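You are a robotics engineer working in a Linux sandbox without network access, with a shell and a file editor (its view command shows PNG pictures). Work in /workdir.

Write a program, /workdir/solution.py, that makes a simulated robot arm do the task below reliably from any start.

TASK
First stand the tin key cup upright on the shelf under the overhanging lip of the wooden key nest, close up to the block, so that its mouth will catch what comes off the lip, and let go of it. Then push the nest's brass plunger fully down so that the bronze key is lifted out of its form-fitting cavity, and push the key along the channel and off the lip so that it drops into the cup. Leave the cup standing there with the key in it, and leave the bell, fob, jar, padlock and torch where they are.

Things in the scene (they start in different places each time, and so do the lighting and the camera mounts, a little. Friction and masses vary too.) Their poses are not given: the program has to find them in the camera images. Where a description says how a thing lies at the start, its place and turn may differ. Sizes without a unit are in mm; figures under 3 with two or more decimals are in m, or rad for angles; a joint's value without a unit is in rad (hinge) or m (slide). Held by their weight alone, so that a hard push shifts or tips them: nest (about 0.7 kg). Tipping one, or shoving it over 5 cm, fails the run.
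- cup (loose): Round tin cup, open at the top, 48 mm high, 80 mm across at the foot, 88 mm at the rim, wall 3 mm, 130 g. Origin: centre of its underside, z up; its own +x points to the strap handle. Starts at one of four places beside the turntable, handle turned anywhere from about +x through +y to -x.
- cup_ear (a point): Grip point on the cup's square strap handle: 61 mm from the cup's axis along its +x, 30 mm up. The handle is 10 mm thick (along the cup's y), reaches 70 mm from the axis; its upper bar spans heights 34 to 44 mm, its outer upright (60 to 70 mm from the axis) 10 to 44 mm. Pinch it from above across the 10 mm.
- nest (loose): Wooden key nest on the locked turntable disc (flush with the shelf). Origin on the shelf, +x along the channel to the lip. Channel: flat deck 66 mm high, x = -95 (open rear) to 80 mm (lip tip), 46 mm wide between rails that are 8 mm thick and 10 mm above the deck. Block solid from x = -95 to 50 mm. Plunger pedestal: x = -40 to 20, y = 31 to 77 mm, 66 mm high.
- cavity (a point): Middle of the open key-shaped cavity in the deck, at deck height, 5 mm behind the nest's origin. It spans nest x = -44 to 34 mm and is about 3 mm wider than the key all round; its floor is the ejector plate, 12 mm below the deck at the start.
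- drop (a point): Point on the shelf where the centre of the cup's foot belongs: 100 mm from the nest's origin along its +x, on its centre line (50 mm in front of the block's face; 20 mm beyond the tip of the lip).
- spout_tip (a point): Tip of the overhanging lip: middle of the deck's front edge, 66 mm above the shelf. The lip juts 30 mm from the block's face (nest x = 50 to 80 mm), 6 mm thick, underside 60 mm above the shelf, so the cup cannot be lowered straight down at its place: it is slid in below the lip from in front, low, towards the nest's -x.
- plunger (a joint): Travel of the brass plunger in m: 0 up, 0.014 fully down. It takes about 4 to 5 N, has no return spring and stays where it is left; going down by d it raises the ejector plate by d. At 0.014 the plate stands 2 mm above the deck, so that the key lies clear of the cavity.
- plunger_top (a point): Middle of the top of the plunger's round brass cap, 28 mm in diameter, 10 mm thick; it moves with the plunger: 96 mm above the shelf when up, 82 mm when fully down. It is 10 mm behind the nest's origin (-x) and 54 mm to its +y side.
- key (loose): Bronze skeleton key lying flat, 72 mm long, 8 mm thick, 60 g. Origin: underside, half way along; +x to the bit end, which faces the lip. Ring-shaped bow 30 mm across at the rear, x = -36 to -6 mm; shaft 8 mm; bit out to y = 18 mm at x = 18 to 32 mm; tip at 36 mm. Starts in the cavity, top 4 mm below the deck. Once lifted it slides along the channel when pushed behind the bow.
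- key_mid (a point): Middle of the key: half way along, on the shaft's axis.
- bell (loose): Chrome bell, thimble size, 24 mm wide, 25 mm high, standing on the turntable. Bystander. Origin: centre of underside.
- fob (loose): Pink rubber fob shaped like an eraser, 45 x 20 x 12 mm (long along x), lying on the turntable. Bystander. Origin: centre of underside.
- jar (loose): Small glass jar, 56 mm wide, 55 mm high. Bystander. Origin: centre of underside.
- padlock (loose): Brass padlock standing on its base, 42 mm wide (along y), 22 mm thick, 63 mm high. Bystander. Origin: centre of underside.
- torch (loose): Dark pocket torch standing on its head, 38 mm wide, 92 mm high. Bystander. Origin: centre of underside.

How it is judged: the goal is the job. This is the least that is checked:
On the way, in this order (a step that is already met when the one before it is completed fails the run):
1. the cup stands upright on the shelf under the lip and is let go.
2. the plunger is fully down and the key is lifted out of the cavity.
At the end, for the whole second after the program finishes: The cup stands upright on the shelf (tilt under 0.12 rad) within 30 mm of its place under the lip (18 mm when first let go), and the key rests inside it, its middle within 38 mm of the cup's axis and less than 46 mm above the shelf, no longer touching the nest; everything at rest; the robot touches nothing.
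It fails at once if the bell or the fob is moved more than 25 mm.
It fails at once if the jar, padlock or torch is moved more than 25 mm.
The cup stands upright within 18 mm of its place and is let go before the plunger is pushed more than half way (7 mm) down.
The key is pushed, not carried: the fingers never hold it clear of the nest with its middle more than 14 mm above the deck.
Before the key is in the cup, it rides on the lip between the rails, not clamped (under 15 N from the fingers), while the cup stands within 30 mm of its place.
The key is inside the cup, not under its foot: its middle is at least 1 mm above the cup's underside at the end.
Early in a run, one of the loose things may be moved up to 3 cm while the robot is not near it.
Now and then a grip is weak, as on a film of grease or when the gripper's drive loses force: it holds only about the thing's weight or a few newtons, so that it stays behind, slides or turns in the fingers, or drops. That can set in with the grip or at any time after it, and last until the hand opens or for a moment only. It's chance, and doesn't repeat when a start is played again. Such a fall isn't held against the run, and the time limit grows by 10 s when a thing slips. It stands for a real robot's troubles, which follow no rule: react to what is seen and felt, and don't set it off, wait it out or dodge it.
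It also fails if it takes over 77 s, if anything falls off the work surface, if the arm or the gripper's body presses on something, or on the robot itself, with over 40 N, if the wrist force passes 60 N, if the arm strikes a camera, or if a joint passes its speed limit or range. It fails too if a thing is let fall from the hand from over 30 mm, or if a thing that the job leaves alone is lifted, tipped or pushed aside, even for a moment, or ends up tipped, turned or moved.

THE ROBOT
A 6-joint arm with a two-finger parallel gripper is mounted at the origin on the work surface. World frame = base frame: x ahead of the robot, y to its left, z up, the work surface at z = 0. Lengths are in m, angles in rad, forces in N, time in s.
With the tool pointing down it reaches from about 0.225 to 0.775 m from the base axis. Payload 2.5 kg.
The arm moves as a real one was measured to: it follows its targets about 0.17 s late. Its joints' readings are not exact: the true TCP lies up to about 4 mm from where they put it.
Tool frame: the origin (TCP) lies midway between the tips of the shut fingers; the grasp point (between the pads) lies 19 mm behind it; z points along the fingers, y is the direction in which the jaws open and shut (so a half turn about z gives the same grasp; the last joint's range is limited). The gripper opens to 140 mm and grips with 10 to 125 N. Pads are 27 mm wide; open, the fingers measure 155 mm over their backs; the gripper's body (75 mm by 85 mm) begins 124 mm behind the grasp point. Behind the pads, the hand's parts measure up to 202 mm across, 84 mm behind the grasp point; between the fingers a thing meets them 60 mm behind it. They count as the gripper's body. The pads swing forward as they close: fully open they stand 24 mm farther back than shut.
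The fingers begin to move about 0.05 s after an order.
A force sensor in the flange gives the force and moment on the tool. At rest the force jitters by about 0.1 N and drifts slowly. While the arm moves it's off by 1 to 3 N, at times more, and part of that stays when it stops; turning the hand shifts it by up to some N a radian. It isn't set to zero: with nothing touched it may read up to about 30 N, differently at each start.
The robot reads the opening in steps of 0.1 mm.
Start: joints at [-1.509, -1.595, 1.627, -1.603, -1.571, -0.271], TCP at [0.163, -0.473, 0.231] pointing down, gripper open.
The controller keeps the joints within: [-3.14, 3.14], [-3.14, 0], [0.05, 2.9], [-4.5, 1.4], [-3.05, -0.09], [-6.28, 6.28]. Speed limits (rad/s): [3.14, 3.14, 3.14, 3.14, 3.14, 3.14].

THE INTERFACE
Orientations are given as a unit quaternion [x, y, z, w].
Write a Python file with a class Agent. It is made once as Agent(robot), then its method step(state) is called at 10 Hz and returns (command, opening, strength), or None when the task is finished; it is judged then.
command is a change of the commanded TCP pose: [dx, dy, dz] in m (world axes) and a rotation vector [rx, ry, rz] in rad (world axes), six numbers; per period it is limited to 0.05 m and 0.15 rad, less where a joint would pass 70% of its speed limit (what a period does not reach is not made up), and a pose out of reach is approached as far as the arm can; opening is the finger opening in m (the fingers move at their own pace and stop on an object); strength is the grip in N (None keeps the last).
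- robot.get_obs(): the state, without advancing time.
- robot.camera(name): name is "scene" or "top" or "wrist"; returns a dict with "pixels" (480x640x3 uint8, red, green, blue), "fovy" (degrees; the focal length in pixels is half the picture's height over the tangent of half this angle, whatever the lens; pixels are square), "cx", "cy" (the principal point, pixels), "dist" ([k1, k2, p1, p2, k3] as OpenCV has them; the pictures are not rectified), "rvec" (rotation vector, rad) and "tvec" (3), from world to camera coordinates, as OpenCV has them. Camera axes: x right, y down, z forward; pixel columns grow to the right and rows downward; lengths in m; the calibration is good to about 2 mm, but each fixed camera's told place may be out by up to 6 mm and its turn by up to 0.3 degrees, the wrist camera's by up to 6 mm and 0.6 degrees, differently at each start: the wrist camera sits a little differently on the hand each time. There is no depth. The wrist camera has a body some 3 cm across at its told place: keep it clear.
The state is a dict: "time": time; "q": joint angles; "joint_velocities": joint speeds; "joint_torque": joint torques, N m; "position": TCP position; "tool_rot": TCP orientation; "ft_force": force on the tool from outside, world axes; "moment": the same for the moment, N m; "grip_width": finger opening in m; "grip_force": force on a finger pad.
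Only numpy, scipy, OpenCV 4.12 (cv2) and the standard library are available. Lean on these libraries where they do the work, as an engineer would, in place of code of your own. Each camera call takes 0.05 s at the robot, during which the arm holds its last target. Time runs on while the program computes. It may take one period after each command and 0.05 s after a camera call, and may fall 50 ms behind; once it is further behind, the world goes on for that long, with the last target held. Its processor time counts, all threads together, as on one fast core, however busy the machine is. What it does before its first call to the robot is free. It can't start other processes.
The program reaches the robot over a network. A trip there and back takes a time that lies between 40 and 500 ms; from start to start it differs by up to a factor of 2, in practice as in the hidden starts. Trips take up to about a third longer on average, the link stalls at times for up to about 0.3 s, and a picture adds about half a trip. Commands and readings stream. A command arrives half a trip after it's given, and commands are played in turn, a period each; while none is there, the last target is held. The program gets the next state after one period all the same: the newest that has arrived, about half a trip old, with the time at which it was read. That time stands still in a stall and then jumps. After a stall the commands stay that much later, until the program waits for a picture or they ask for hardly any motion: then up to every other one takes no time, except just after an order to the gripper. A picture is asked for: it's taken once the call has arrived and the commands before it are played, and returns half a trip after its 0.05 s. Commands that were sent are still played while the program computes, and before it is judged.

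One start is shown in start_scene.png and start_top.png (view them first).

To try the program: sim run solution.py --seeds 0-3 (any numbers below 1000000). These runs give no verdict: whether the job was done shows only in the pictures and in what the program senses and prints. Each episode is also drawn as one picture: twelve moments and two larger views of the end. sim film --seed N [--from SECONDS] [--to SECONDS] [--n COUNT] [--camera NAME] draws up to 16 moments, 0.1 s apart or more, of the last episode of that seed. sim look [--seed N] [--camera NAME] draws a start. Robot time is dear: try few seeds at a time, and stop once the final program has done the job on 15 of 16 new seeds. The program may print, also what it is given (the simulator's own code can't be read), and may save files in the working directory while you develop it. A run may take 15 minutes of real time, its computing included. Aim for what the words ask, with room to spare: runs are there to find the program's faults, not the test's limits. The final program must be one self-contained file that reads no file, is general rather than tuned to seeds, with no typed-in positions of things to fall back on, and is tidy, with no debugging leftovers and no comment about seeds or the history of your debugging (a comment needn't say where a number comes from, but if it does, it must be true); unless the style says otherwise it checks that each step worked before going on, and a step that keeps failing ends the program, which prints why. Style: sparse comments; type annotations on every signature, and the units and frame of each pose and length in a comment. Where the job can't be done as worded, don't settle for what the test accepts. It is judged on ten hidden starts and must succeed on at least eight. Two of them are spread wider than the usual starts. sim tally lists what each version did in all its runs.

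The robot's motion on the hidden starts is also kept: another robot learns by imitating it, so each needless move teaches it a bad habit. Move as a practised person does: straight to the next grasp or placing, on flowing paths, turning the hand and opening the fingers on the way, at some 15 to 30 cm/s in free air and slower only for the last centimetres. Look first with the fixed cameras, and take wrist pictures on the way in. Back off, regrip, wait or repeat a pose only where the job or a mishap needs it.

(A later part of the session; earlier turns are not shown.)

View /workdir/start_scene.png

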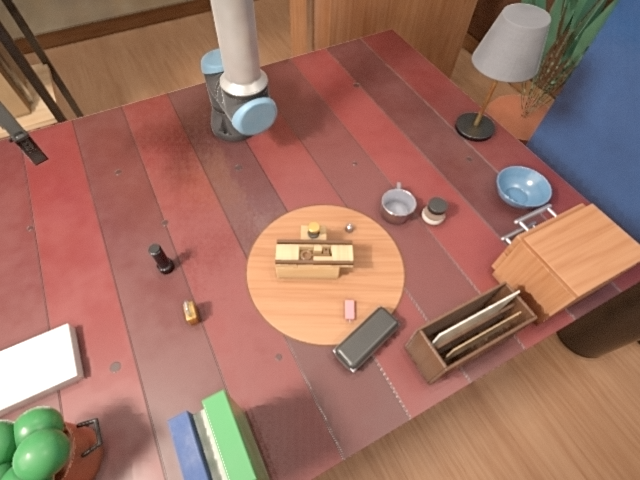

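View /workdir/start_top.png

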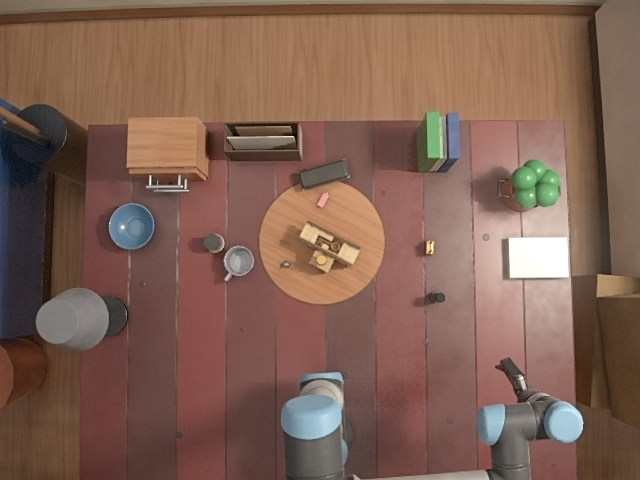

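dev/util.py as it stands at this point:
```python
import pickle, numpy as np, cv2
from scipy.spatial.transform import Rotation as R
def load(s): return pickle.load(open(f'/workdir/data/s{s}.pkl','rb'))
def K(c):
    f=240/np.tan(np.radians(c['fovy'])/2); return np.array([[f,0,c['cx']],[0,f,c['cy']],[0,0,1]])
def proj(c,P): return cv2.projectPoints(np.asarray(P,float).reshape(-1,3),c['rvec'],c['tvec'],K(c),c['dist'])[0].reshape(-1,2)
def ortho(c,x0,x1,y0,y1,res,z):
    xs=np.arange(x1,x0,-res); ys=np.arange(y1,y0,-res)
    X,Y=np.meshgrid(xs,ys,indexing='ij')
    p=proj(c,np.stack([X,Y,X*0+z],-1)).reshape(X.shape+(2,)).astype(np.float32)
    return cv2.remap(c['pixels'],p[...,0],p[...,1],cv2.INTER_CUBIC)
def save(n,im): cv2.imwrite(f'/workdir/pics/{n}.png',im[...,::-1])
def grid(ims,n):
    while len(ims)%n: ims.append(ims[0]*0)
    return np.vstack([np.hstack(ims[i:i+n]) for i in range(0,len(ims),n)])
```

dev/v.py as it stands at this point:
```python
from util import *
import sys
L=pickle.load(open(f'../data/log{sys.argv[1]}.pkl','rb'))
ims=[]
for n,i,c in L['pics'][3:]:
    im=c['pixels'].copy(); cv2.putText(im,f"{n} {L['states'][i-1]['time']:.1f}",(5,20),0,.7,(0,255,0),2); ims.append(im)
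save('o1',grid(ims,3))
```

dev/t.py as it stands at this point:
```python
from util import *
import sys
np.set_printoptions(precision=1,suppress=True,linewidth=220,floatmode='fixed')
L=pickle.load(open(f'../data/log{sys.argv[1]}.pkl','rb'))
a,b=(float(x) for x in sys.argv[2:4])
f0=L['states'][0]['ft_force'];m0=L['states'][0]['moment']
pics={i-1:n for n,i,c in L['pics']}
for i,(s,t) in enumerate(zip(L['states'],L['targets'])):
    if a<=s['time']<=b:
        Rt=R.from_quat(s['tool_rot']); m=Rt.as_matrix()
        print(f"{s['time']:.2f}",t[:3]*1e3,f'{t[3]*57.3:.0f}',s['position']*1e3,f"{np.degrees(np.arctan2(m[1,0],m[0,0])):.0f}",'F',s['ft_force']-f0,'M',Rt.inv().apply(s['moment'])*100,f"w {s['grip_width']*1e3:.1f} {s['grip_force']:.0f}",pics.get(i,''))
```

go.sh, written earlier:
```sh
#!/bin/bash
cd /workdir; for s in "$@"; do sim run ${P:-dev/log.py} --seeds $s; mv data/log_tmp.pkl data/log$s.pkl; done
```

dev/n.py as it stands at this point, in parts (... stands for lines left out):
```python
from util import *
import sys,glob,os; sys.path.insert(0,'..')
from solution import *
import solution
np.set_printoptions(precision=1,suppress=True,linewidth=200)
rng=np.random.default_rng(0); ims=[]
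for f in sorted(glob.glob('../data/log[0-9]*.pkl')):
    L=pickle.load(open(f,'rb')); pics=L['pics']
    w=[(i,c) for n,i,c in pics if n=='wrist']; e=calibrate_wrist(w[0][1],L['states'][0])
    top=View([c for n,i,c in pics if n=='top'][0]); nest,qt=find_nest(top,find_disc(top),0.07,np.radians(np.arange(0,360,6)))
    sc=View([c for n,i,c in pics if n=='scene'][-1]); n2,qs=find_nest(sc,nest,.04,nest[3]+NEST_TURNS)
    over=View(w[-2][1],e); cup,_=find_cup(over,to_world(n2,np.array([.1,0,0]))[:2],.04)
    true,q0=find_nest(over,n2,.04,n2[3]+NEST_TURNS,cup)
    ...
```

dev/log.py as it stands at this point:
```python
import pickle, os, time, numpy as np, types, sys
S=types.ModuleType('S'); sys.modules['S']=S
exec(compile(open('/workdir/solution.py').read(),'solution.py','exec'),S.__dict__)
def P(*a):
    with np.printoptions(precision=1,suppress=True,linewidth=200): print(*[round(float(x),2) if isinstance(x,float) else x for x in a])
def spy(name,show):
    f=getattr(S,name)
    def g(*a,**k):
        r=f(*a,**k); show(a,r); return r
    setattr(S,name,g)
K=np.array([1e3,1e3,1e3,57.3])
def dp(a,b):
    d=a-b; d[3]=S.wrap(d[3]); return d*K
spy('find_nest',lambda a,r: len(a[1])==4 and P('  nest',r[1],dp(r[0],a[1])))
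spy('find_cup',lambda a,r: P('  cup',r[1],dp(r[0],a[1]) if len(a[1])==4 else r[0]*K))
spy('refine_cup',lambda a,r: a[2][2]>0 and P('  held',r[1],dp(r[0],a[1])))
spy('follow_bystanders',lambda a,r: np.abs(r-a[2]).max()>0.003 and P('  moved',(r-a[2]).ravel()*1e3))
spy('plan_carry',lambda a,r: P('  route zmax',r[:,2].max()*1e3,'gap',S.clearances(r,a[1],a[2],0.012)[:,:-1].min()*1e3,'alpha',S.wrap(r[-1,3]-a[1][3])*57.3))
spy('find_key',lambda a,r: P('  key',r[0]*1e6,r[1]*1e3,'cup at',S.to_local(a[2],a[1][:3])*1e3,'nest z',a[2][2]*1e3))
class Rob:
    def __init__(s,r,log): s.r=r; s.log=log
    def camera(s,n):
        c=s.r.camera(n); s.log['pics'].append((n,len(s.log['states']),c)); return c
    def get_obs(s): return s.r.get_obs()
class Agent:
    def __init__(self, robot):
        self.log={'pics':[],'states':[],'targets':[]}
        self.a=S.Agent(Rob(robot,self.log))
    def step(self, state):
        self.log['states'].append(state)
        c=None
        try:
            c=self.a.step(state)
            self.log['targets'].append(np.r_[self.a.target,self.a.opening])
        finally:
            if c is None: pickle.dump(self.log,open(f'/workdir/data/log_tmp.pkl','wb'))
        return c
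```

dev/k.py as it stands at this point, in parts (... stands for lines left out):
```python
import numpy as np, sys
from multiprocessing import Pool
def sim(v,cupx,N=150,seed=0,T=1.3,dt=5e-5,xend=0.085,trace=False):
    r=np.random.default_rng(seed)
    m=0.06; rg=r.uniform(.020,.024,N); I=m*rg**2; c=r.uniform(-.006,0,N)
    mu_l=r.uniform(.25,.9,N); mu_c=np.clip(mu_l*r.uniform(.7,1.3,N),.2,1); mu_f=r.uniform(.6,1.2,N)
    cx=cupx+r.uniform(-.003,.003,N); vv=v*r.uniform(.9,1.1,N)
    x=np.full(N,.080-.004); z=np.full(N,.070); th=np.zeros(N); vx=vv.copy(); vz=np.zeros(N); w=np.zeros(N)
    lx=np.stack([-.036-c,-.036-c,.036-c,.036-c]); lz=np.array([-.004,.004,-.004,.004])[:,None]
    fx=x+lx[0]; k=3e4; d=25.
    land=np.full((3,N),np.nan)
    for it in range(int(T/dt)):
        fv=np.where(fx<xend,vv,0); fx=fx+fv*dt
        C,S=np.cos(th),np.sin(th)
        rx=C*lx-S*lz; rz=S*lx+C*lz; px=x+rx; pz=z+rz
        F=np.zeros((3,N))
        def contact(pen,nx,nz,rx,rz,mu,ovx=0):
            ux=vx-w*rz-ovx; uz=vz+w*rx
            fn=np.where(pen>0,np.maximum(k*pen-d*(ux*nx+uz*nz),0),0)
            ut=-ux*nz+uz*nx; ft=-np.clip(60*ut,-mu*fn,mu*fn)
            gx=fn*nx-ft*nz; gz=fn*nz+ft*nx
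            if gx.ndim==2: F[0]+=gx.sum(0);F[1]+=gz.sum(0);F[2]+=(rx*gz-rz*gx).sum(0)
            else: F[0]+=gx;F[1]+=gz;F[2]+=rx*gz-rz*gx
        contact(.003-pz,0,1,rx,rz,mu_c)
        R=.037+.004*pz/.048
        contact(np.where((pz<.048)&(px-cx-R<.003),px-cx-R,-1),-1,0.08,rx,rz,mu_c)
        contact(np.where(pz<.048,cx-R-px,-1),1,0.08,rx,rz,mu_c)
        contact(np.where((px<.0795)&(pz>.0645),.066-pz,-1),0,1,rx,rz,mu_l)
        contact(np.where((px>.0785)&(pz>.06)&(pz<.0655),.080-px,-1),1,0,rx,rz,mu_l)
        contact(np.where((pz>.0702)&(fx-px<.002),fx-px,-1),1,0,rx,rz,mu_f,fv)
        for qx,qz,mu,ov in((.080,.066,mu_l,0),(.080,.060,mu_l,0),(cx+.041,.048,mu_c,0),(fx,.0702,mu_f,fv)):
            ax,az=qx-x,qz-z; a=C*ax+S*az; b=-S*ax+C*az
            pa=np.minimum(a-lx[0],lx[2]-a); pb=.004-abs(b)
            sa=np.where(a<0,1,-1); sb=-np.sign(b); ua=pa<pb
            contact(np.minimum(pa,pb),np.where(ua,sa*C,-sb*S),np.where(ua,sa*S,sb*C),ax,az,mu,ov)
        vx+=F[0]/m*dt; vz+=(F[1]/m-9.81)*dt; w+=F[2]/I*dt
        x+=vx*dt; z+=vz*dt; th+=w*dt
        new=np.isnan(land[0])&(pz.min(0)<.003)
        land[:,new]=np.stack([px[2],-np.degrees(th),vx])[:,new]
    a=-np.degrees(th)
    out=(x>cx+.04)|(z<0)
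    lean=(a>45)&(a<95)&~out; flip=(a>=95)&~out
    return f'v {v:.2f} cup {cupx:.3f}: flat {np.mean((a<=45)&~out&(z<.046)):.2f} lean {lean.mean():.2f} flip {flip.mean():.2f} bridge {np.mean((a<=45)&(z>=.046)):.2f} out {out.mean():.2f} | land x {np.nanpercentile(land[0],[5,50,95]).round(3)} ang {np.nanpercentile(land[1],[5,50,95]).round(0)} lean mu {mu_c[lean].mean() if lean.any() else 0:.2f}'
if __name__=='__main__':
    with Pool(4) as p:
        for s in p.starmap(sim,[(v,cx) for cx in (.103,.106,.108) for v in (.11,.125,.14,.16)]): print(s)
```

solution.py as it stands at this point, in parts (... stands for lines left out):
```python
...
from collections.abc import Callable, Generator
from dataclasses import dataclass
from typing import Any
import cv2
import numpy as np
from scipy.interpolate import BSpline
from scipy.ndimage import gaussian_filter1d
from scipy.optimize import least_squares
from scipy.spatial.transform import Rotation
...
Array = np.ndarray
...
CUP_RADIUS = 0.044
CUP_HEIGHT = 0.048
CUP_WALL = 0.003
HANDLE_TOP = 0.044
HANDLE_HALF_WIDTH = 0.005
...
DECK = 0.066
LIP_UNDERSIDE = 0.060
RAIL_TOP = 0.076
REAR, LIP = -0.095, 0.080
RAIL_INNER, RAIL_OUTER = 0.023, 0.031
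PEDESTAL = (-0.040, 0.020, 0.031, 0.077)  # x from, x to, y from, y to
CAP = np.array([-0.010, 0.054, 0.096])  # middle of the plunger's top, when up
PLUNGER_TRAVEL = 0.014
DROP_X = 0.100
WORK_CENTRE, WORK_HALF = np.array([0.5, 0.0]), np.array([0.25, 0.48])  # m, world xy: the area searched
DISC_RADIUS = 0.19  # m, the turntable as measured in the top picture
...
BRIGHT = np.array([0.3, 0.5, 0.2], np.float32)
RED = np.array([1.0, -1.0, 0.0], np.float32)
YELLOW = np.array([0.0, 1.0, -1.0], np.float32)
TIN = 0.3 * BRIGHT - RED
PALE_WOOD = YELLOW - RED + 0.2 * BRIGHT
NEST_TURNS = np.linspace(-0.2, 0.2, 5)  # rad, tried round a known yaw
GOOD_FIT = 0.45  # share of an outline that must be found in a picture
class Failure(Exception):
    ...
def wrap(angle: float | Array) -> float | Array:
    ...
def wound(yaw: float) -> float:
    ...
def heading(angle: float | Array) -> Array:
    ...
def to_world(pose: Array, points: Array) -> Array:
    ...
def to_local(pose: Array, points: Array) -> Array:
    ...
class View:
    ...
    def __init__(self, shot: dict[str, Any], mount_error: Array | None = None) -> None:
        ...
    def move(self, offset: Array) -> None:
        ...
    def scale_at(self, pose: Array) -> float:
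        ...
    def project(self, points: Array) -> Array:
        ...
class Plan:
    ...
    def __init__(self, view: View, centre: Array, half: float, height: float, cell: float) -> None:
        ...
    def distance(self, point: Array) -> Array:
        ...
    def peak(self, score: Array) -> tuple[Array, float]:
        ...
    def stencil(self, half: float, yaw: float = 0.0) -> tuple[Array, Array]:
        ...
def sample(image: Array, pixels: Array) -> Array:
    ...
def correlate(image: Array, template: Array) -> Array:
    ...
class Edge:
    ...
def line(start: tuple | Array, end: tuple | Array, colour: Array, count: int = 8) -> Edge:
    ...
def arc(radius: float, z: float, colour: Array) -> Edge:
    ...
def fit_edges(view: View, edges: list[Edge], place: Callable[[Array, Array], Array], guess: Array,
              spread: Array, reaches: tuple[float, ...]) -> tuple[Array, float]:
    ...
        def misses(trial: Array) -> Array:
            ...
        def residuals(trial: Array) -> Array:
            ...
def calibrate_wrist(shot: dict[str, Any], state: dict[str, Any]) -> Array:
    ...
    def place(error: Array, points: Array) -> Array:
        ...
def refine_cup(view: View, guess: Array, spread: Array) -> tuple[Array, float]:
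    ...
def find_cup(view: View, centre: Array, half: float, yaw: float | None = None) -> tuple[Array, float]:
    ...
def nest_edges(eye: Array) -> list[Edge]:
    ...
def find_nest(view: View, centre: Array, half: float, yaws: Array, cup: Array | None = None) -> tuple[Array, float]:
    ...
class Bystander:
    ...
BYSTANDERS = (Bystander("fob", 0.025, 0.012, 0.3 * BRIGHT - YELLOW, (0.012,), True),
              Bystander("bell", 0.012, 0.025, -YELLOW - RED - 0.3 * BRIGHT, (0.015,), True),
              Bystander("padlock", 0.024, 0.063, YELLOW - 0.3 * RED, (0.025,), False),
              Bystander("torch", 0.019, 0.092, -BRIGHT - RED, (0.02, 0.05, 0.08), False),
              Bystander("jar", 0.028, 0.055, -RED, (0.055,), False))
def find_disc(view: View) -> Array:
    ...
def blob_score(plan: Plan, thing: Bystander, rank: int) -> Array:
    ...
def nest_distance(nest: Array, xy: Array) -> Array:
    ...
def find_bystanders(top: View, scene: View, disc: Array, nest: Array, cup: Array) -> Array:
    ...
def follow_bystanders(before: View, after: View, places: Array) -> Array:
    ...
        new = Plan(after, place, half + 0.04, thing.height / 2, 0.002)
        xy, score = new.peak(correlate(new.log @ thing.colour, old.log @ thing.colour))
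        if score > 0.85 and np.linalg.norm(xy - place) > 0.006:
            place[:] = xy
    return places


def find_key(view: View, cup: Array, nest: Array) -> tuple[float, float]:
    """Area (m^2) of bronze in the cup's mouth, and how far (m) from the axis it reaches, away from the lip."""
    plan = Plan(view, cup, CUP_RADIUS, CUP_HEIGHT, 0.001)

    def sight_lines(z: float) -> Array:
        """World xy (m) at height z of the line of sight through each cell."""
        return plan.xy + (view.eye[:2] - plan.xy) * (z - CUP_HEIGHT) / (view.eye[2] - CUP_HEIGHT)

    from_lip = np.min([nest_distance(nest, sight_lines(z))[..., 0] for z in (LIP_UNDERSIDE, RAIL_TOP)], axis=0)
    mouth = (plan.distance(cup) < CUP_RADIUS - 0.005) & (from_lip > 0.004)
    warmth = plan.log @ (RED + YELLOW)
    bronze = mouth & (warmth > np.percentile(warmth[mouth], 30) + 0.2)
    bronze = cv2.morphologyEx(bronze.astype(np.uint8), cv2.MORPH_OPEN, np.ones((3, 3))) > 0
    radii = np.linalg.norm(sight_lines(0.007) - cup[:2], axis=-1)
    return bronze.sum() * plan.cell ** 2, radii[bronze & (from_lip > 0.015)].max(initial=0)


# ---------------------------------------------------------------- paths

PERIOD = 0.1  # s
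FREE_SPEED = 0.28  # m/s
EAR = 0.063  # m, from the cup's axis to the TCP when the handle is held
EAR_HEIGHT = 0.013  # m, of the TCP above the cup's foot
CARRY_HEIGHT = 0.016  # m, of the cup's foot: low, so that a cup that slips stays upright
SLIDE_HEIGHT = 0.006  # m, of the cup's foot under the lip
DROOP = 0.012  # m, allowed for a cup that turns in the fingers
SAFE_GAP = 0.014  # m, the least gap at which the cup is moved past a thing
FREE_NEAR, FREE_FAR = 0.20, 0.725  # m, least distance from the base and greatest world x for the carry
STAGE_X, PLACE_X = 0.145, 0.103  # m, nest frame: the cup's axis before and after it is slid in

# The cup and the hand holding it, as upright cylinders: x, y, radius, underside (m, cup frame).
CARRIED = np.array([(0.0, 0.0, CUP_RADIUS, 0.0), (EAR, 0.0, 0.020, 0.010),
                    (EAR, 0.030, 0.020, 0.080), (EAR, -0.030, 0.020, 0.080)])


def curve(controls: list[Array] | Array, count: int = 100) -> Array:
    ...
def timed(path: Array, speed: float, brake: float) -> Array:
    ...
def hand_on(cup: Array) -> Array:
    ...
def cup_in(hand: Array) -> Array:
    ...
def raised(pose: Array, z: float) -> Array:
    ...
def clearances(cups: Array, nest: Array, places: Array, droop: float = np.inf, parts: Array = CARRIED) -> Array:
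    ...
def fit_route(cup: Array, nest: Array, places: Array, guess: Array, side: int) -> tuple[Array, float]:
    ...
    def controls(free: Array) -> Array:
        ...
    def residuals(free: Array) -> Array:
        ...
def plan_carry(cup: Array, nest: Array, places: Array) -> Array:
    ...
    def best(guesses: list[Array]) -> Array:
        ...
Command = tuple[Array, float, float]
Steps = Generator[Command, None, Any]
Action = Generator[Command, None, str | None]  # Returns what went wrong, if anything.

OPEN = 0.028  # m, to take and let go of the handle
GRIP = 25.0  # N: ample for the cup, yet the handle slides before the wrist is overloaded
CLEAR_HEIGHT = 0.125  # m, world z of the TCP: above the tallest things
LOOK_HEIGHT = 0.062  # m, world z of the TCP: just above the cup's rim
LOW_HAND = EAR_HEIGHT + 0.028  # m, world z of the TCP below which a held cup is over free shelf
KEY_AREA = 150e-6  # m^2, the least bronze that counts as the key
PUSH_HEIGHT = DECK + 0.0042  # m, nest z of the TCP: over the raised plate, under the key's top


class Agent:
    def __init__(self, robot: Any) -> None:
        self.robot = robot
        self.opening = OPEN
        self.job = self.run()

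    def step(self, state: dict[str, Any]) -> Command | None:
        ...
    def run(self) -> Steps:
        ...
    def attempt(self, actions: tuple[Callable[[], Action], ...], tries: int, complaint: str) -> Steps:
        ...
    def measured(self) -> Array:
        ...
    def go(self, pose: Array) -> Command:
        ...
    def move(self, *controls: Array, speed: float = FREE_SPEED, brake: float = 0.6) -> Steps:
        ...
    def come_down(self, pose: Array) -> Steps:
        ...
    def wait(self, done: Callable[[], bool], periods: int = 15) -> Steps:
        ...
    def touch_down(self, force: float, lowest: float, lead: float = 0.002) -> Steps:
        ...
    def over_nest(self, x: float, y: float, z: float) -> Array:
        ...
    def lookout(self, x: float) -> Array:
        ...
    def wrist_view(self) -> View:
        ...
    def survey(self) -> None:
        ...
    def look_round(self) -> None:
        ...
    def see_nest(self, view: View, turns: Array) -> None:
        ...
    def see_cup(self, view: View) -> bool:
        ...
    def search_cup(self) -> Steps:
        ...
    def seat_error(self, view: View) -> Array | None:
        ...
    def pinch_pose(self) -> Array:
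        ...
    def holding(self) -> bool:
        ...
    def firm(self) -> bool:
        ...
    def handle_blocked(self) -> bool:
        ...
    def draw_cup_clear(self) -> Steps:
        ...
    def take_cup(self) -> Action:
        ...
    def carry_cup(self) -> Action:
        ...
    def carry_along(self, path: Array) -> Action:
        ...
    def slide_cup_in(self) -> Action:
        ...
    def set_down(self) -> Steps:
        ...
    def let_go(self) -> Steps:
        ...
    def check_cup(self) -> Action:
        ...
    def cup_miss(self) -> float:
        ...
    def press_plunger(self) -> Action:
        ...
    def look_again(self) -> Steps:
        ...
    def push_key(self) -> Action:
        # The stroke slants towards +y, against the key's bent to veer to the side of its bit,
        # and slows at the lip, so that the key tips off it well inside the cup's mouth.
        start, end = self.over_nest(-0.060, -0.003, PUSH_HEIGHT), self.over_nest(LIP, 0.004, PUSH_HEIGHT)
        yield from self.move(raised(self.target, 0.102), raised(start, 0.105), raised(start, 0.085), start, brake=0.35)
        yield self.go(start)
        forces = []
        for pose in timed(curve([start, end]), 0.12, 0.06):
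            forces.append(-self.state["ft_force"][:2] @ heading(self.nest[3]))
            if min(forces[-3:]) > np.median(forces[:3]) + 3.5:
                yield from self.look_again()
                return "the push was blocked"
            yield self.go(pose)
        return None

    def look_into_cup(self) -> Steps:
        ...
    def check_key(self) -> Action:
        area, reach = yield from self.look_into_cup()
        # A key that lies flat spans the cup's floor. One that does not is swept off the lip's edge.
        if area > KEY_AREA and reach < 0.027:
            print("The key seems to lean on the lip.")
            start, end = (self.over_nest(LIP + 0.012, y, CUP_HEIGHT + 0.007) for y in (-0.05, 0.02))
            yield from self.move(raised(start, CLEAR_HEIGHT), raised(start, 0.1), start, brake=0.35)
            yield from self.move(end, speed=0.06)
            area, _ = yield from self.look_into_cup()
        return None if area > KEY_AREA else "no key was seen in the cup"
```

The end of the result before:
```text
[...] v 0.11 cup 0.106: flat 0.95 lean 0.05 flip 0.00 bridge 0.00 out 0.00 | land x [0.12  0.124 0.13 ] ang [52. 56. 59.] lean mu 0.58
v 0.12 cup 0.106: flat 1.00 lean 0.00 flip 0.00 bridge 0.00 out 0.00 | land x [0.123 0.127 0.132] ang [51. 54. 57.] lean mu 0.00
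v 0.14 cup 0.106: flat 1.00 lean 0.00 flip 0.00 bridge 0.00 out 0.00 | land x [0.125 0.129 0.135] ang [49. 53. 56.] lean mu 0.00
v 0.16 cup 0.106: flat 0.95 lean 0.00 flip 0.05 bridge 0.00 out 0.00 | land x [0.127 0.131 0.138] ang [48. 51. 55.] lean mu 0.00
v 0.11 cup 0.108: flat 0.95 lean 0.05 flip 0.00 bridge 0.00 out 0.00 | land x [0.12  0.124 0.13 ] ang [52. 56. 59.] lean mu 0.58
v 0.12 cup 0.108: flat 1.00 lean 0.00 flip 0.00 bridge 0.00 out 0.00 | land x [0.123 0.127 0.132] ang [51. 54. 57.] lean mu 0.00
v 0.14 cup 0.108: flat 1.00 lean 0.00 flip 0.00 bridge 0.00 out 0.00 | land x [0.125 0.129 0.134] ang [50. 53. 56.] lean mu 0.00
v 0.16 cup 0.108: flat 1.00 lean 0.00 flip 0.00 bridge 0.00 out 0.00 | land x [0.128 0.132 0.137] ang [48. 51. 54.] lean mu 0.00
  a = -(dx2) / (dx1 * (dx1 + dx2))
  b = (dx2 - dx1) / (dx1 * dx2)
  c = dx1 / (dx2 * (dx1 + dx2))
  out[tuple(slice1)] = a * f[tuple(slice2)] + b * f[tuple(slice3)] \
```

```bash
cd /workdir && python3 - <<'EOF'
s=open('solution.py').read()
a=s.index("def find_key("); b=s.index("# ---------------------------------------------------------------- paths")
s=s[:a]+'''def find_key(view: View, cup: Array, nest: Array) -> tuple[float, float]:
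    """Area (m^2) of bronze in the cup's mouth, and its overlap (0 to 1) with a key flat on the cup's floor."""
    level = 0.008  # m, world z of such a key's outline
    plan = Plan(view, cup, 0.06, level, 0.001)

    def sight_lines(z: float) -> Array:
        """World xy (m) at height z of the line of sight through each cell."""
        return plan.xy + (view.eye[:2] - plan.xy) * (z - level) / (view.eye[2] - level)

    mouth = np.linalg.norm(sight_lines(CUP_HEIGHT) - cup[:2], axis=-1) < CUP_RADIUS - 0.005
    for z in (LIP_UNDERSIDE, RAIL_TOP):
        mouth &= nest_distance(nest, sight_lines(z))[..., 0] > 0.004
    warmth = plan.log @ (RED + YELLOW)
    bronze = mouth & (warmth > np.percentile(warmth[mouth], 30) + 0.2)
    bronze = cv2.morphologyEx(bronze.astype(np.float32), cv2.MORPH_OPEN, np.ones((3, 3)))
    overlap = 0.0
    for yaw in np.radians(np.arange(0, 360, 5)):
        x, y = plan.stencil(0.052, yaw)
        for face in (1, -1):
            key = (np.hypot(x + 0.021, y) < 0.015) | ((abs(x) < 0.036) & (abs(y) < 0.004))
            key |= (abs(x - 0.025) < 0.007) & (abs(face * y - 0.009) < 0.009)
            shared, in_sight = (cv2.matchTemplate(mask.astype(np.float32), key.astype(np.float32), cv2.TM_CCORR)
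                                for mask in (bronze, mouth))
            overlap = max(overlap, np.max(shared / (in_sight + bronze.sum() - shared + 1)))
    return bronze.sum() * plan.cell ** 2, overlap


'''+s[b:]
open('solution.py','w').write(s)
EOF
cd dev; cat > e3.py <<'EOF'
from util import *
import glob,os,sys,time; sys.path.insert(0,'..')
import solution as S
from solution import *
ims=[]
def ctx(f):
    L=pickle.load(open(f,'rb')); p=L['pics']
    me=calibrate_wrist(p[0][2],L['states'][0]) if p[0][0]=='wrist' else None
    if me is None:
        w=[c for n,i,c in p[:3] if n=='wrist'][0]; me=calibrate_wrist(w,L['states'][0])
    top=View([c for n,i,c in p if n=='top'][0])
    nest,_=find_nest(top,find_disc(top),.07,np.radians(np.arange(0,360,6)))
    v=View(p[-1][2],me)
    cup,q=find_cup(v,np.r_[to_world(nest,np.array([.103,0,0])),0],.045,nest[3]+np.pi/2)
    nest,q2=find_nest(v,nest,.04,nest[3]+NEST_TURNS,cup)
    return v,cup,nest
if __name__=='__main__':
  _m=cv2.morphologyEx
  def m(*a):
    r=_m(*a); ims.append(cv2.resize((r[...,None]*np.ones(3)*255).astype(np.uint8),None,fx=2,fy=2)); return r
  cv2.morphologyEx=m
  for f in sorted(glob.glob('../data/log[0-9]*.pkl'),key=os.path.getmtime):
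    v,cup,nest=ctx(f)
    t=time.process_time(); r=find_key(v,cup,nest); t=time.process_time()-t
    print(f[8:-4],round(r[0]*1e6),round(r[1],2),(to_local(nest,cup[:3])*1e3).round(1),(to_local(nest,v.eye)*1e3).round(),round(t,3))
  save('o1',grid(ims,6))
EOF
python3 e3.py
```

View /workdir/pics/o1.png

```text
log1 900 0.76 [100.6  -1.    0. ] [164. -43. 351.] 0.202
log4 1058 0.82 [102.7  -6.6   0. ] [194.  32. 354.] 0.203
log15 941 0.74 [100.7   1.3   0. ] [163. -34. 346.] 0.203
log30 815 0.76 [102.6  -1.9   0. ] [120. -39. 355.] 0.206
log32 821 0.76 [103.9   0.7   0. ] [119. -35. 349.] 0.204
log11 1004 0.79 [102.8   0.2   0. ] [145.  38. 354.] 0.202
log31 1037 0.77 [102.4   0.3   0. ] [124. -33. 351.] 0.201
log33 879 0.78 [102.5  -0.    0. ] [120. -32. 353.] 0.201
log34 894 0.79 [103.   -0.5   0. ] [119. -40. 351.] 0.202
log19 889 0.7 [102.9   0.8   0. ] [150.  40. 351.] 0.199
log21 956 0.81 [102.8   2.1   0. ] [120. -31. 349.] 0.196
log40 715 0.43 [101.4   1.1   0. ] [116. -35. 357.] 0.197
```

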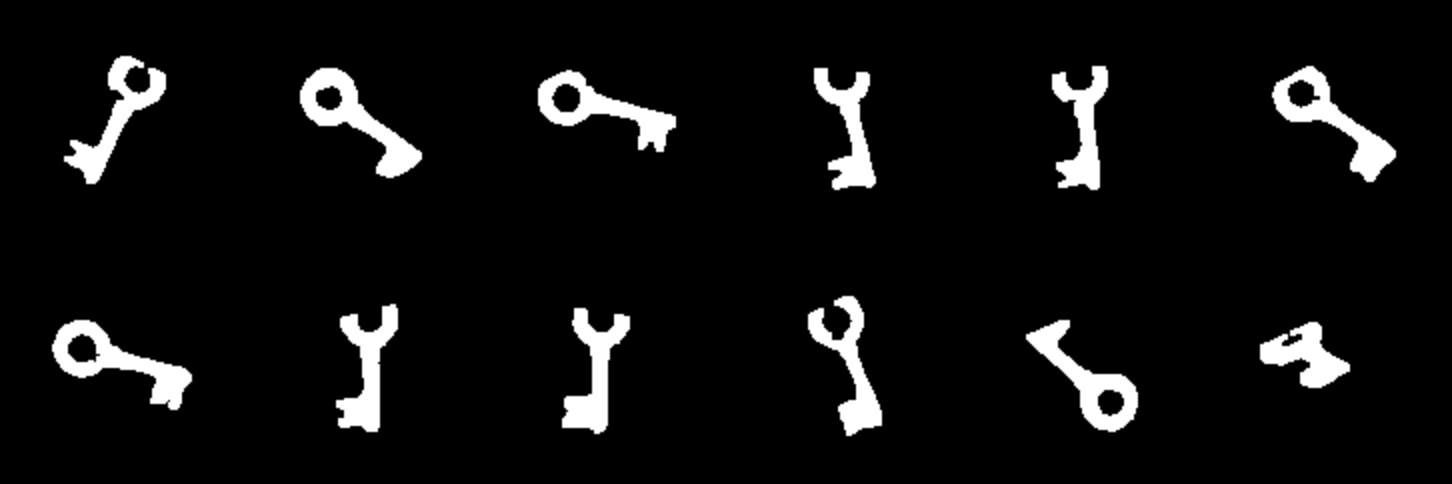

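```bash
cd /workdir && python3 - <<'EOF'
s=open('solution.py').read()
def R(a,b):
    global s
    assert s.count(a)==1,(s.count(a),a)
    s=s.replace(a,b)
R("plan = Plan(view, cup, 0.06, level, 0.001)","plan = Plan(view, cup, 0.05, level, 0.001)")
R("""        x, y = plan.stencil(0.052, yaw)
        for face in (1, -1):
            key = (np.hypot(x + 0.021, y) < 0.015) | ((abs(x) < 0.036) & (abs(y) < 0.004))
            key |= (abs(x - 0.025) < 0.007) & (abs(face * y - 0.009) < 0.009)
""","""        x, y = plan.stencil(0.045, yaw)  # key frame
        bow, shaft = abs(np.hypot(x + 0.021, y) - 0.011) < 0.004, (abs(x - 0.014) < 0.022) & (abs(y) < 0.004)
        for face in (1, -1):
            key = bow | shaft | ((abs(x - 0.025) < 0.007) & (abs(face * y - 0.009) < 0.009))
""")
open('solution.py','w').write(s)
EOF
cd dev; python3 e3.py; cat > e4.py <<'EOF'
from e3 import *
v,cup,nest=ctx('../data/log40.pkl')
cup=np.r_[to_world(nest,np.array([.106,0,0])),0]
g=np.mgrid[-.036:.036:.0004,-.016:.019:.0004,0:.0081:.001].reshape(3,-1).T
x,y,z=g.T
g=g[(abs(np.hypot(x+.021,y)-.011)<.004)|((abs(x-.014)<.022)&(np.hypot(y,z-.004)<.004))|((abs(x-.025)<.007)&(abs(y-.009)<.009))]
for tx in (.092,.102,.112,.118,.123):
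  row=[]
  for ty,yaw in ((0,0),(.008,.25),(-.008,-.25),(.008,0),(-.008,0),(.015,.5)):
    a=np.arctan2(.061,(tx-.080)/np.cos(yaw))
    p=(Rotation.from_euler('z',yaw)*Rotation.from_euler('y',a)).apply(g-[.036,0,0])+[tx,ty,.003]
    px=np.rint(v.project(to_world(nest,p))).astype(int)
    v.log[:]=0; v.log[px[:,1],px[:,0],0]=1
    r=find_key(v,cup,nest); row.append((round(r[0]*1e6),round(float(r[1]),2)))
  print(tx,row)
EOF
python3 e4.py
```

```text
log1 900 0.84 [100.6  -1.    0. ] [164. -43. 351.] 0.161
log4 1057 0.88 [102.7  -6.6   0. ] [194.  32. 354.] 0.16
log15 941 0.69 [100.7   1.3   0. ] [163. -34. 346.] 0.158
log30 815 0.86 [102.6  -1.9   0. ] [120. -39. 355.] 0.16
log32 821 0.84 [103.9   0.7   0. ] [119. -35. 349.] 0.16
log11 1004 0.87 [102.8   0.2   0. ] [145.  38. 354.] 0.157
log31 1037 0.86 [102.4   0.3   0. ] [124. -33. 351.] 0.16
log33 879 0.87 [102.5  -0.    0. ] [120. -32. 353.] 0.159
log34 894 0.86 [103.   -0.5   0. ] [119. -40. 351.] 0.158
log19 889 0.79 [102.9   0.8   0. ] [150.  40. 351.] 0.157
log21 956 0.82 [102.8   2.1   0. ] [120. -31. 349.] 0.162
log40 715 0.4 [101.4   1.1   0. ] [116. -35. 357.] 0.158
0.092 [(615, 0.33), (573, 0.32), (640, 0.35), (613, 0.35), (612, 0.32), (513, 0.3)]
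0.102 [(817, 0.37), (800, 0.35), (844, 0.35), (821, 0.37), (814, 0.35), (780, 0.34)]
0.112 [(1024, 0.38), (1021, 0.36), (1064, 0.39), (1030, 0.33), (1025, 0.38), (1031, 0.3)]
0.118 [(1173, 0.42), (1148, 0.41), (1183, 0.43), (1163, 0.35), (1154, 0.41), (1167, 0.4)]
0.123 [(1259, 0.49), (1249, 0.46), (1286, 0.5), (1267, 0.37), (1252, 0.45), (1256, 0.48)]
```

```bash
cd /workdir && python3 - <<'EOF'
s=open('solution.py').read()
def R(a,b):
    global s
    assert s.count(a)==1,(s.count(a),a)
    s=s.replace(a,b)
R("STAGE_X, PLACE_X = 0.145, 0.103","STAGE_X, PLACE_X = 0.145, 0.105")
R("""KEY_AREA = 150e-6  # m^2, the least bronze that counts as the key
""","""KEY_AREA = 150e-6  # m^2, the least bronze that counts as the key
FLAT_KEY = 0.6  # the least overlap (see find_key) of a key that lies flat
PUSH_SPEED = 0.11  # m/s: much slower, and the key lands on its tip and leans on the lip; faster, and it hits the rim
""")
R("""        # The stroke slants towards +y, against the key's bent to veer to the side of its bit,
        # and slows at the lip, so that the key tips off it well inside the cup's mouth.
""","""        # The stroke slants towards +y, against the key's bent to veer to the side of its bit.
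""")
R("timed(curve([start, end]), 0.12, 0.06)","timed(curve([start, end]), PUSH_SPEED, 0.4)")
R("""        area, reach = yield from self.look_into_cup()
        # A key that lies flat spans the cup's floor. One that does not is swept off the lip's edge.
        if area > KEY_AREA and reach < 0.027:
""","""        area, overlap = yield from self.look_into_cup()
        # A key that does not lie flat is swept sideways off the lip's edge.
        if area > KEY_AREA and overlap < FLAT_KEY:
""")
R("for y in (-0.05, 0.02))","for y in (-0.05, 0.012))")
open('solution.py','w').write(s)
EOF
sed -i "s/P('  key',r\[0\]\*1e6,r\[1\]\*1e3/P('  key',r[0]*1e6,float(r[1])/" dev/log.py dev/f1.py
(cat dev/log.py; echo "S.PUSH_SPEED=0.045") > dev/f2.py; P=dev/f2.py dev/go.sh 40; cp data/log40.pkl data/slow40.pkl; cd dev; python3 v.py 40
```

View /workdir/pics/o1.png

```text
seed 40: ran (19.23 s, 0.48 s of it while the program computed)
  peaks (forces smoothed over 0.04 s; joint_speed as a share of its limit): {'wrist_N': 23.97, 'joint_speed': 0.28}
  printed:
      nest 0.66 [12.2 10.5  0.   0. ]
      cup 1.0 [429.7 347.    0.  248. ]
      cup 0.74 [426.2 353.2   0.  250.5]
      cup 0.95 [ 3.  23.8  0.   0. ]
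      nest 0.7 [-0.2  0.3  0.  -0.4]
      route zmax 16.0 gap 21.7 alpha 79.56
      held 0.62 [-0.5  0.8  1.4  0. ]
      nest 0.8 [1.8 1.2 0.  0. ]
      nest 0.81 [ 1.1 -0.5  0.  -0.1]
      cup 0.73 [ 0.5 -0.1  0.   0. ]
      cup 0.65 [-0.9  1.   0.   0. ]
      key 964.0 0.81 cup at [105.2   1.3   0.1] nest z -0.13
    Done: the key lies in the cup.
seed 40 drawn, picture: /workdir/pics/film_45_40.png
1 run
```

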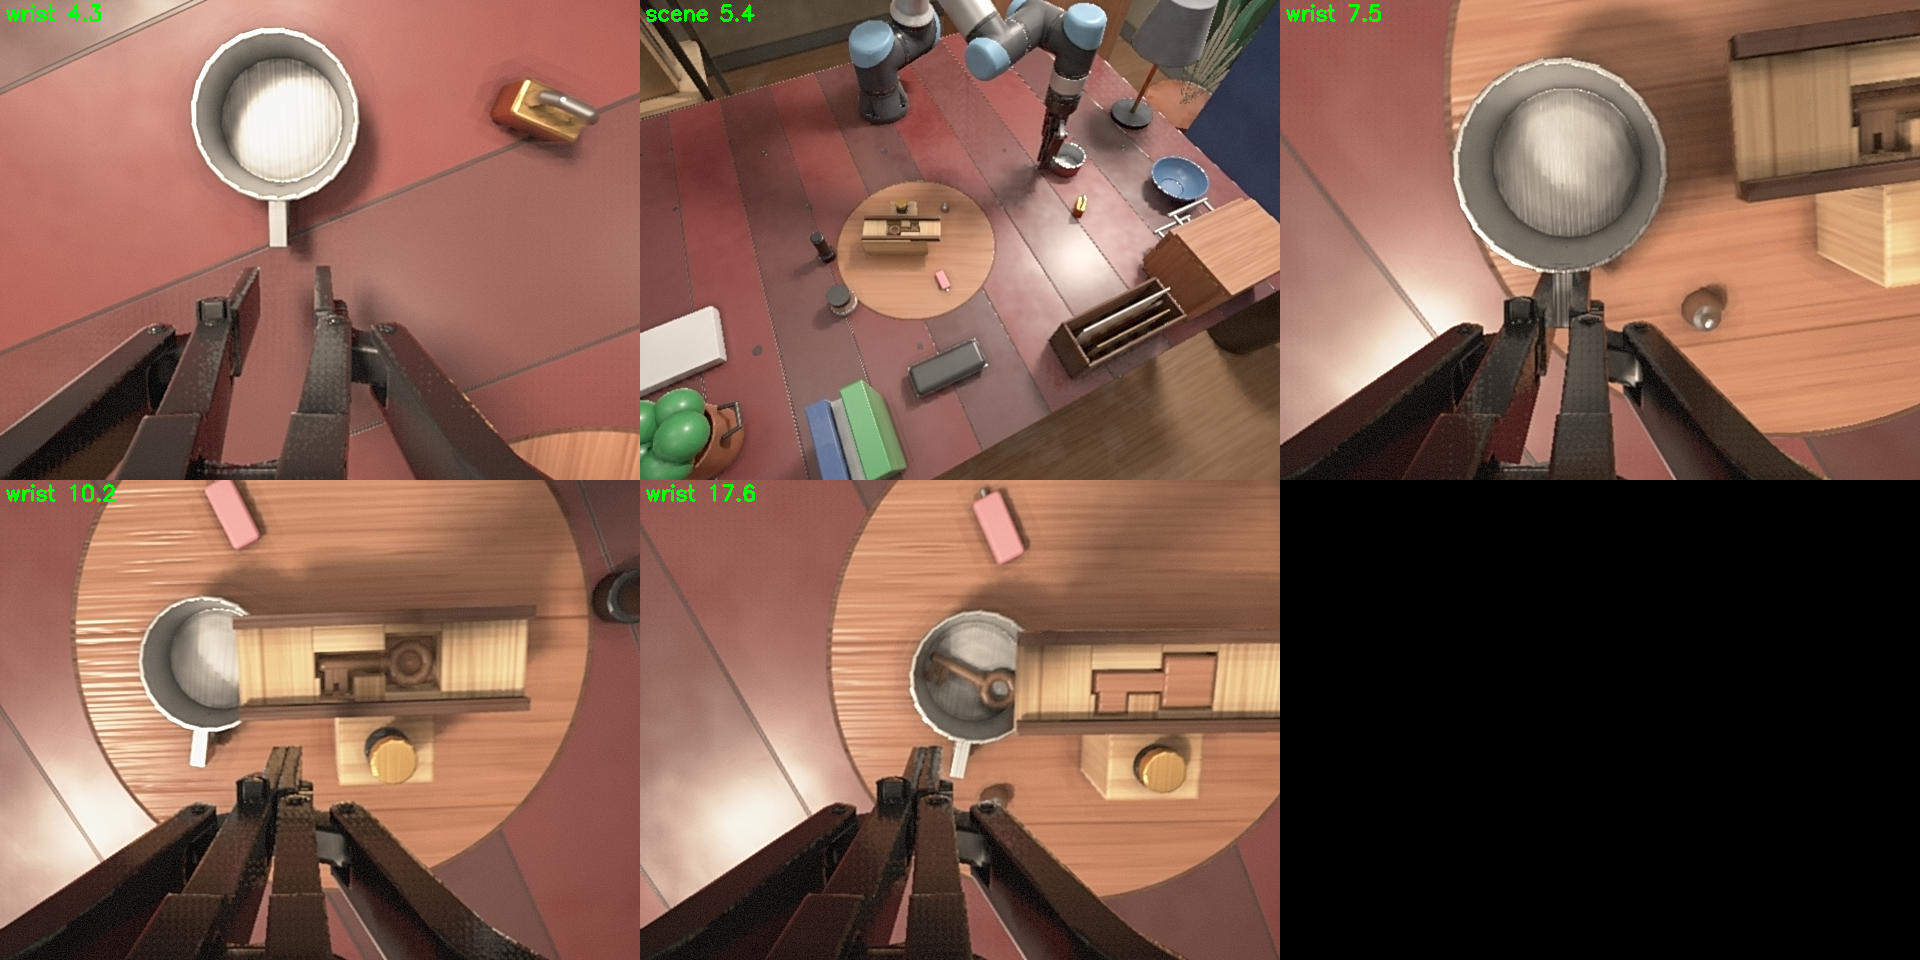

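```bash
cd /workdir && sim film --seed 40 --from 15.0 --to 16.5 --n 16 --camera wrist; cd dev; python3 t.py 40 14.9 16.6 | cut -c1-100; python3 - <<'EOF'
import cv2,numpy as np,glob
def crop(f):
    im=cv2.imread(f); t=[im[r*225+70:r*225+180,c*300+20:c*300+170] for r in range(4) for c in range(4)]
    return [cv2.resize(x,None,fx=3,fy=3,interpolation=cv2.INTER_CUBIC) for x in t]
fs=sorted(glob.glob('../pics/part_*_40.png')); print(fs)
t=crop(fs[-1]); cv2.imwrite('../pics/o1.png',np.vstack([np.hstack(t[i:i+4]) for i in range(0,16,4)]))
EOF
```

View /workdir/pics/o1.png

```text
picture: /workdir/pics/part_2_40.png
14.94 [484.5 -93.4  70.1] -26 [ 479.1 -106.2   70.1] -26 F [-0.2 -1.1  0.1] M [-2.2 -3.2 -0.0] w -0.
15.04 [486.2 -89.4  70.1] -26 [ 480.8 -102.1   70.1] -26 F [ 0.2 -0.8 -0.1] M [-5.1  1.1  1.6] w -0.
15.14 [487.9 -85.4  70.1] -26 [482.5 -98.1  70.1] -26 F [ 0.1 -0.3  0.1] M [-2.2 -1.0  1.3] w -0.0 0
15.24 [489.6 -81.4  70.1] -26 [484.2 -94.1  70.1] -26 F [-0.2 -1.3  0.4] M [-3.1 -2.3 -0.0] w -0.0 0
15.35 [491.2 -77.3  70.1] -26 [486.0 -89.7  70.1] -26 F [-0.3 -1.3  0.2] M [-2.1 -2.2 -1.7] w -0.0 0
15.45 [492.9 -73.3  70.1] -26 [487.7 -85.7  70.1] -26 F [-0.6 -1.4  0.1] M [-7.1 -2.5 -0.1] w -0.0 0
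15.55 [494.6 -69.3  70.1] -26 [489.4 -81.7  70.1] -26 F [-0.6 -1.8  0.6] M [-3.6 -2.0 -0.8] w -0.0 0
15.65 [496.3 -65.3  70.1] -26 [491.1 -77.7  70.1] -26 F [-0.2 -1.7 -0.2] M [-3.2  0.2 -0.8] w -0.0 0
15.75 [498.0 -61.2  70.1] -26 [492.8 -73.6  70.1] -26 F [ 0.2 -1.2  0.3] M [-4.7  1.3  0.3] w -0.0 0
15.85 [499.7 -57.2  70.1] -26 [494.5 -69.6  70.1] -26 F [-0.5 -1.5 -0.3] M [-2.3  0.1 -0.1] w -0.0 0
15.94 [501.4 -53.2  70.1] -26 [496.1 -65.9  70.1] -26 F [-0.8 -1.6 -0.8] M [-6.6  2.3  0.5] w -0.0 0
16.05 [503.1 -49.1  70.1] -26 [497.9 -61.6  70.1] -26 F [-0.0 -1.4  0.1] M [-4.2 -0.3 -1.8] w -0.0 0
16.15 [504.8 -45.1  70.1] -26 [499.6 -57.5  70.1] -26 F [ 0.4 -0.9 -0.0] M [-0.1 -2.0  1.1] w -0.0 0
16.25 [506.5 -41.1  70.1] -26 [501.3 -53.5  70.1] -26 F [-0.4 -1.2 -0.1] M [ 0.9 -1.9 -1.4] w -0.0 0
16.35 [508.2 -37.2  70.1] -26 [503.0 -49.5  70.1] -26 F [ 0.5 -0.9  0.6] M [ 0.5 -4.7  0.0] w -0.0 0
16.45 [508.9 -35.4  70.1] -26 [504.7 -45.4  70.1] -26 F [-0.5 -0.6 -0.4] M [-0.0  1.0  1.5] w -0.0 0
16.54 [510.0 -33.1  72.0] -26 [506.3 -41.8  70.1] -26 F [-0.2 -0.2 -0.3] M [-0.2 -0.0  2.6] w -0.0 0
['../pics/part_1_40.png', '../pics/part_2_40.png']
```

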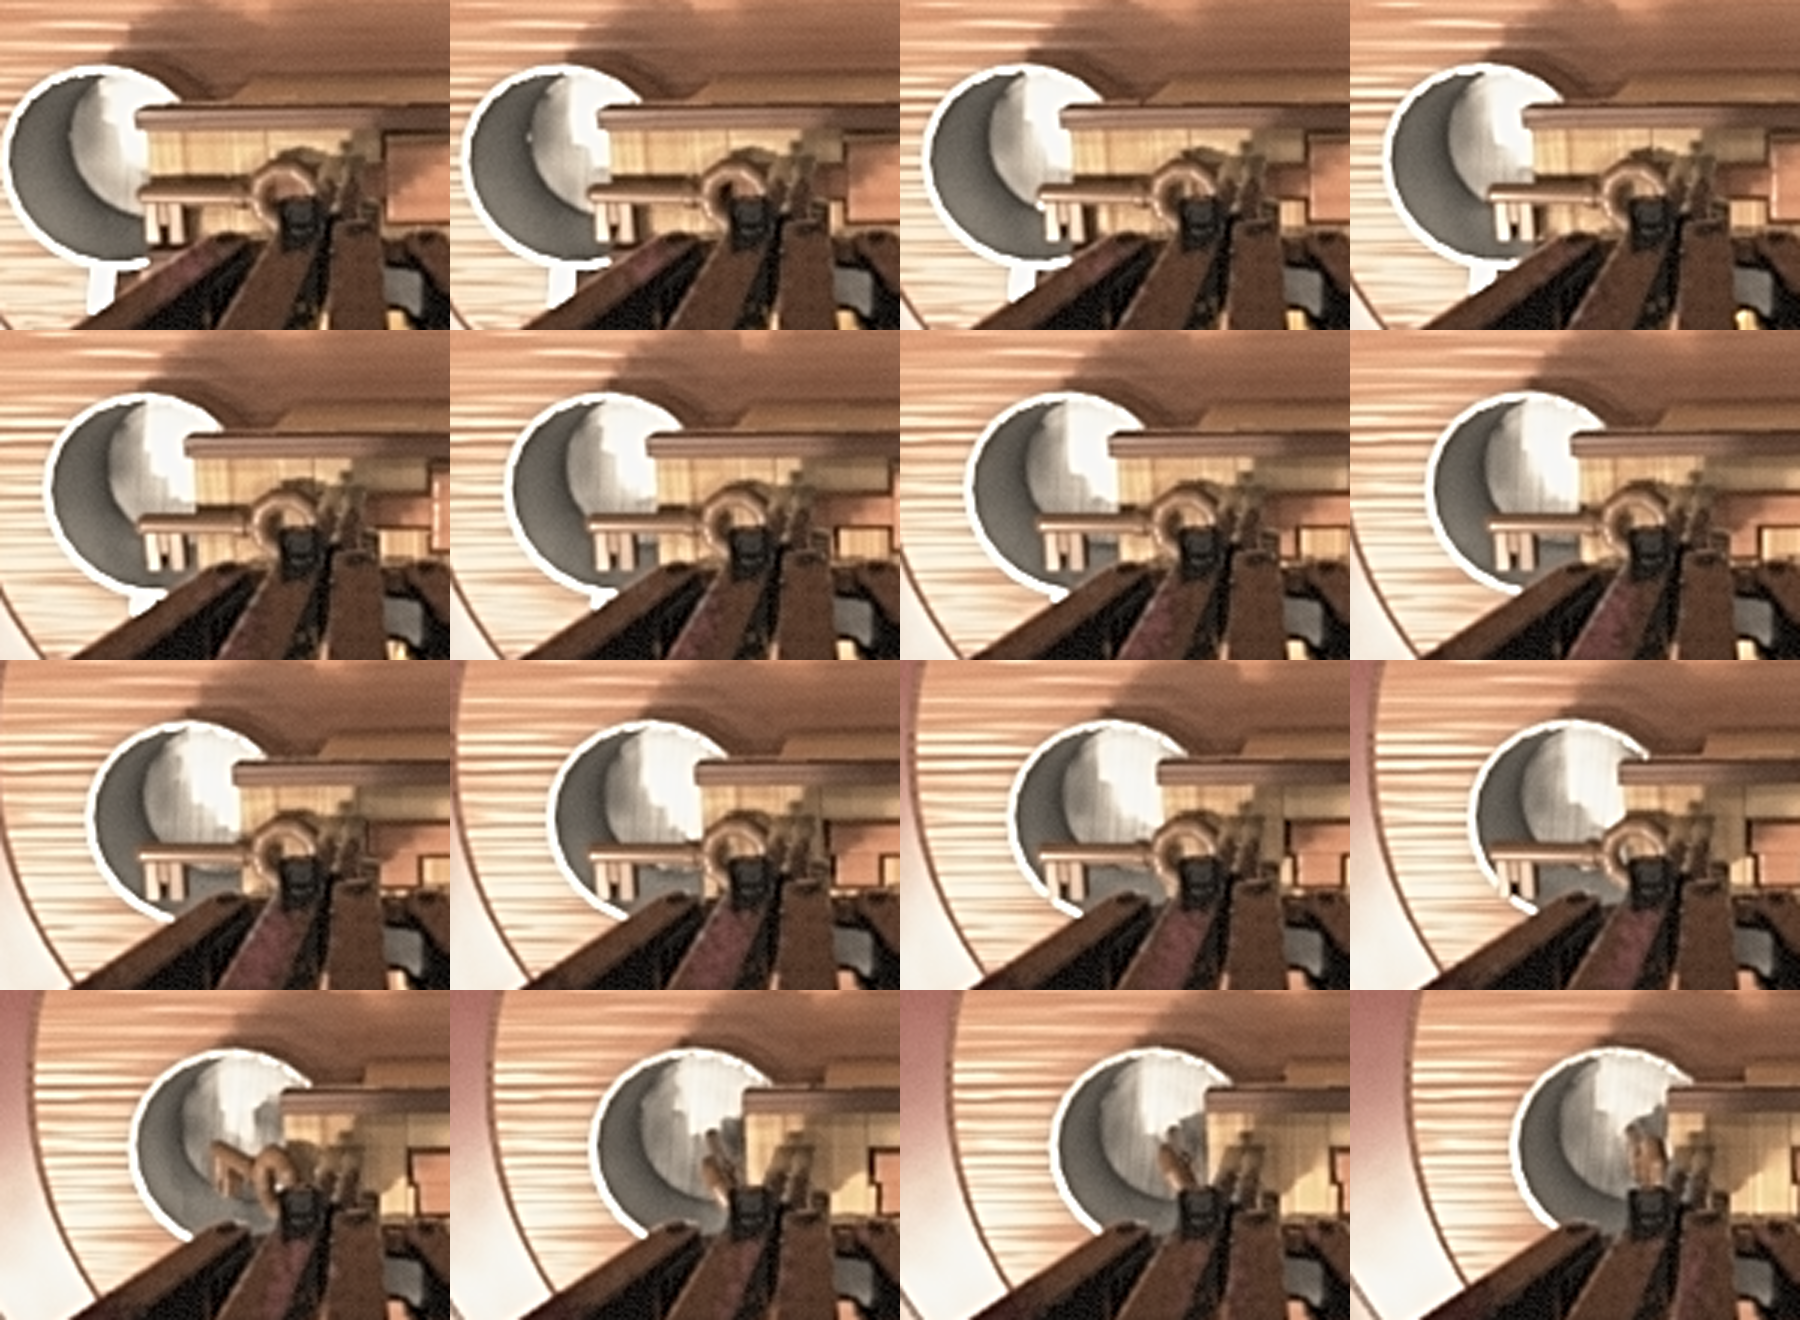

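```bash
cd /workdir/dev && sed -i 's/c=r.uniform(-.006,0,N)/c=r.uniform(-.010,-.005,N)/; s/mu_l=r.uniform(.25,.9,N)/mu_l=r.uniform(.2,.6,N)/; s/cx=cupx+r.uniform(-.003,.003,N)/cx=cupx+r.uniform(-.006,.002,N)/; s/for cx in (.103,.106,.108) for v in (.11,.125,.14,.16)/for cx in (.103,.107) for v in (.045,.068,.085,.10,.115,.13)/' k.py; python3 k.py 2>&1 | grep -v Warn
```

```text
v 0.04 cup 0.103: flat 0.21 lean 0.79 flip 0.01 bridge 0.00 out 0.00 | land x [0.107 0.112 0.116] ang [61. 64. 68.] lean mu 0.45
v 0.07 cup 0.103: flat 0.40 lean 0.57 flip 0.01 bridge 0.01 out 0.01 | land x [0.113 0.116 0.12 ] ang [58. 61. 63.] lean mu 0.48
v 0.09 cup 0.103: flat 0.65 lean 0.32 flip 0.01 bridge 0.02 out 0.01 | land x [0.117 0.119 0.124] ang [56. 59. 61.] lean mu 0.49
v 0.10 cup 0.103: flat 0.79 lean 0.11 flip 0.01 bridge 0.07 out 0.03 | land x [0.119 0.121 0.127] ang [54. 57. 60.] lean mu 0.49
v 0.12 cup 0.103: flat 0.79 lean 0.05 flip 0.05 bridge 0.04 out 0.07 | land x [0.121 0.124 0.249] ang [18. 56. 66.] lean mu 0.32
v 0.13 cup 0.103: flat 0.73 lean 0.06 flip 0.05 bridge 0.08 out 0.09 | land x [0.117 0.126 0.233] ang [32. 55. 79.] lean mu 0.36
v 0.04 cup 0.107: flat 0.20 lean 0.79 flip 0.01 bridge 0.00 out 0.00 | land x [0.107 0.112 0.116] ang [61. 64. 68.] lean mu 0.45
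v 0.07 cup 0.107: flat 0.42 lean 0.58 flip 0.00 bridge 0.00 out 0.00 | land x [0.113 0.116 0.12 ] ang [58. 61. 63.] lean mu 0.48
v 0.09 cup 0.107: flat 0.71 lean 0.29 flip 0.00 bridge 0.00 out 0.00 | land x [0.117 0.119 0.123] ang [56. 59. 61.] lean mu 0.50
v 0.10 cup 0.107: flat 0.90 lean 0.10 flip 0.00 bridge 0.00 out 0.00 | land x [0.119 0.122 0.126] ang [55. 57. 59.] lean mu 0.51
v 0.12 cup 0.107: flat 0.99 lean 0.00 flip 0.00 bridge 0.00 out 0.01 | land x [0.121 0.124 0.128] ang [53. 56. 58.] lean mu 0.00
v 0.13 cup 0.107: flat 0.97 lean 0.00 flip 0.01 bridge 0.01 out 0.01 | land x [0.123 0.126 0.13 ] ang [52. 54. 56.] lean mu 0.00
```

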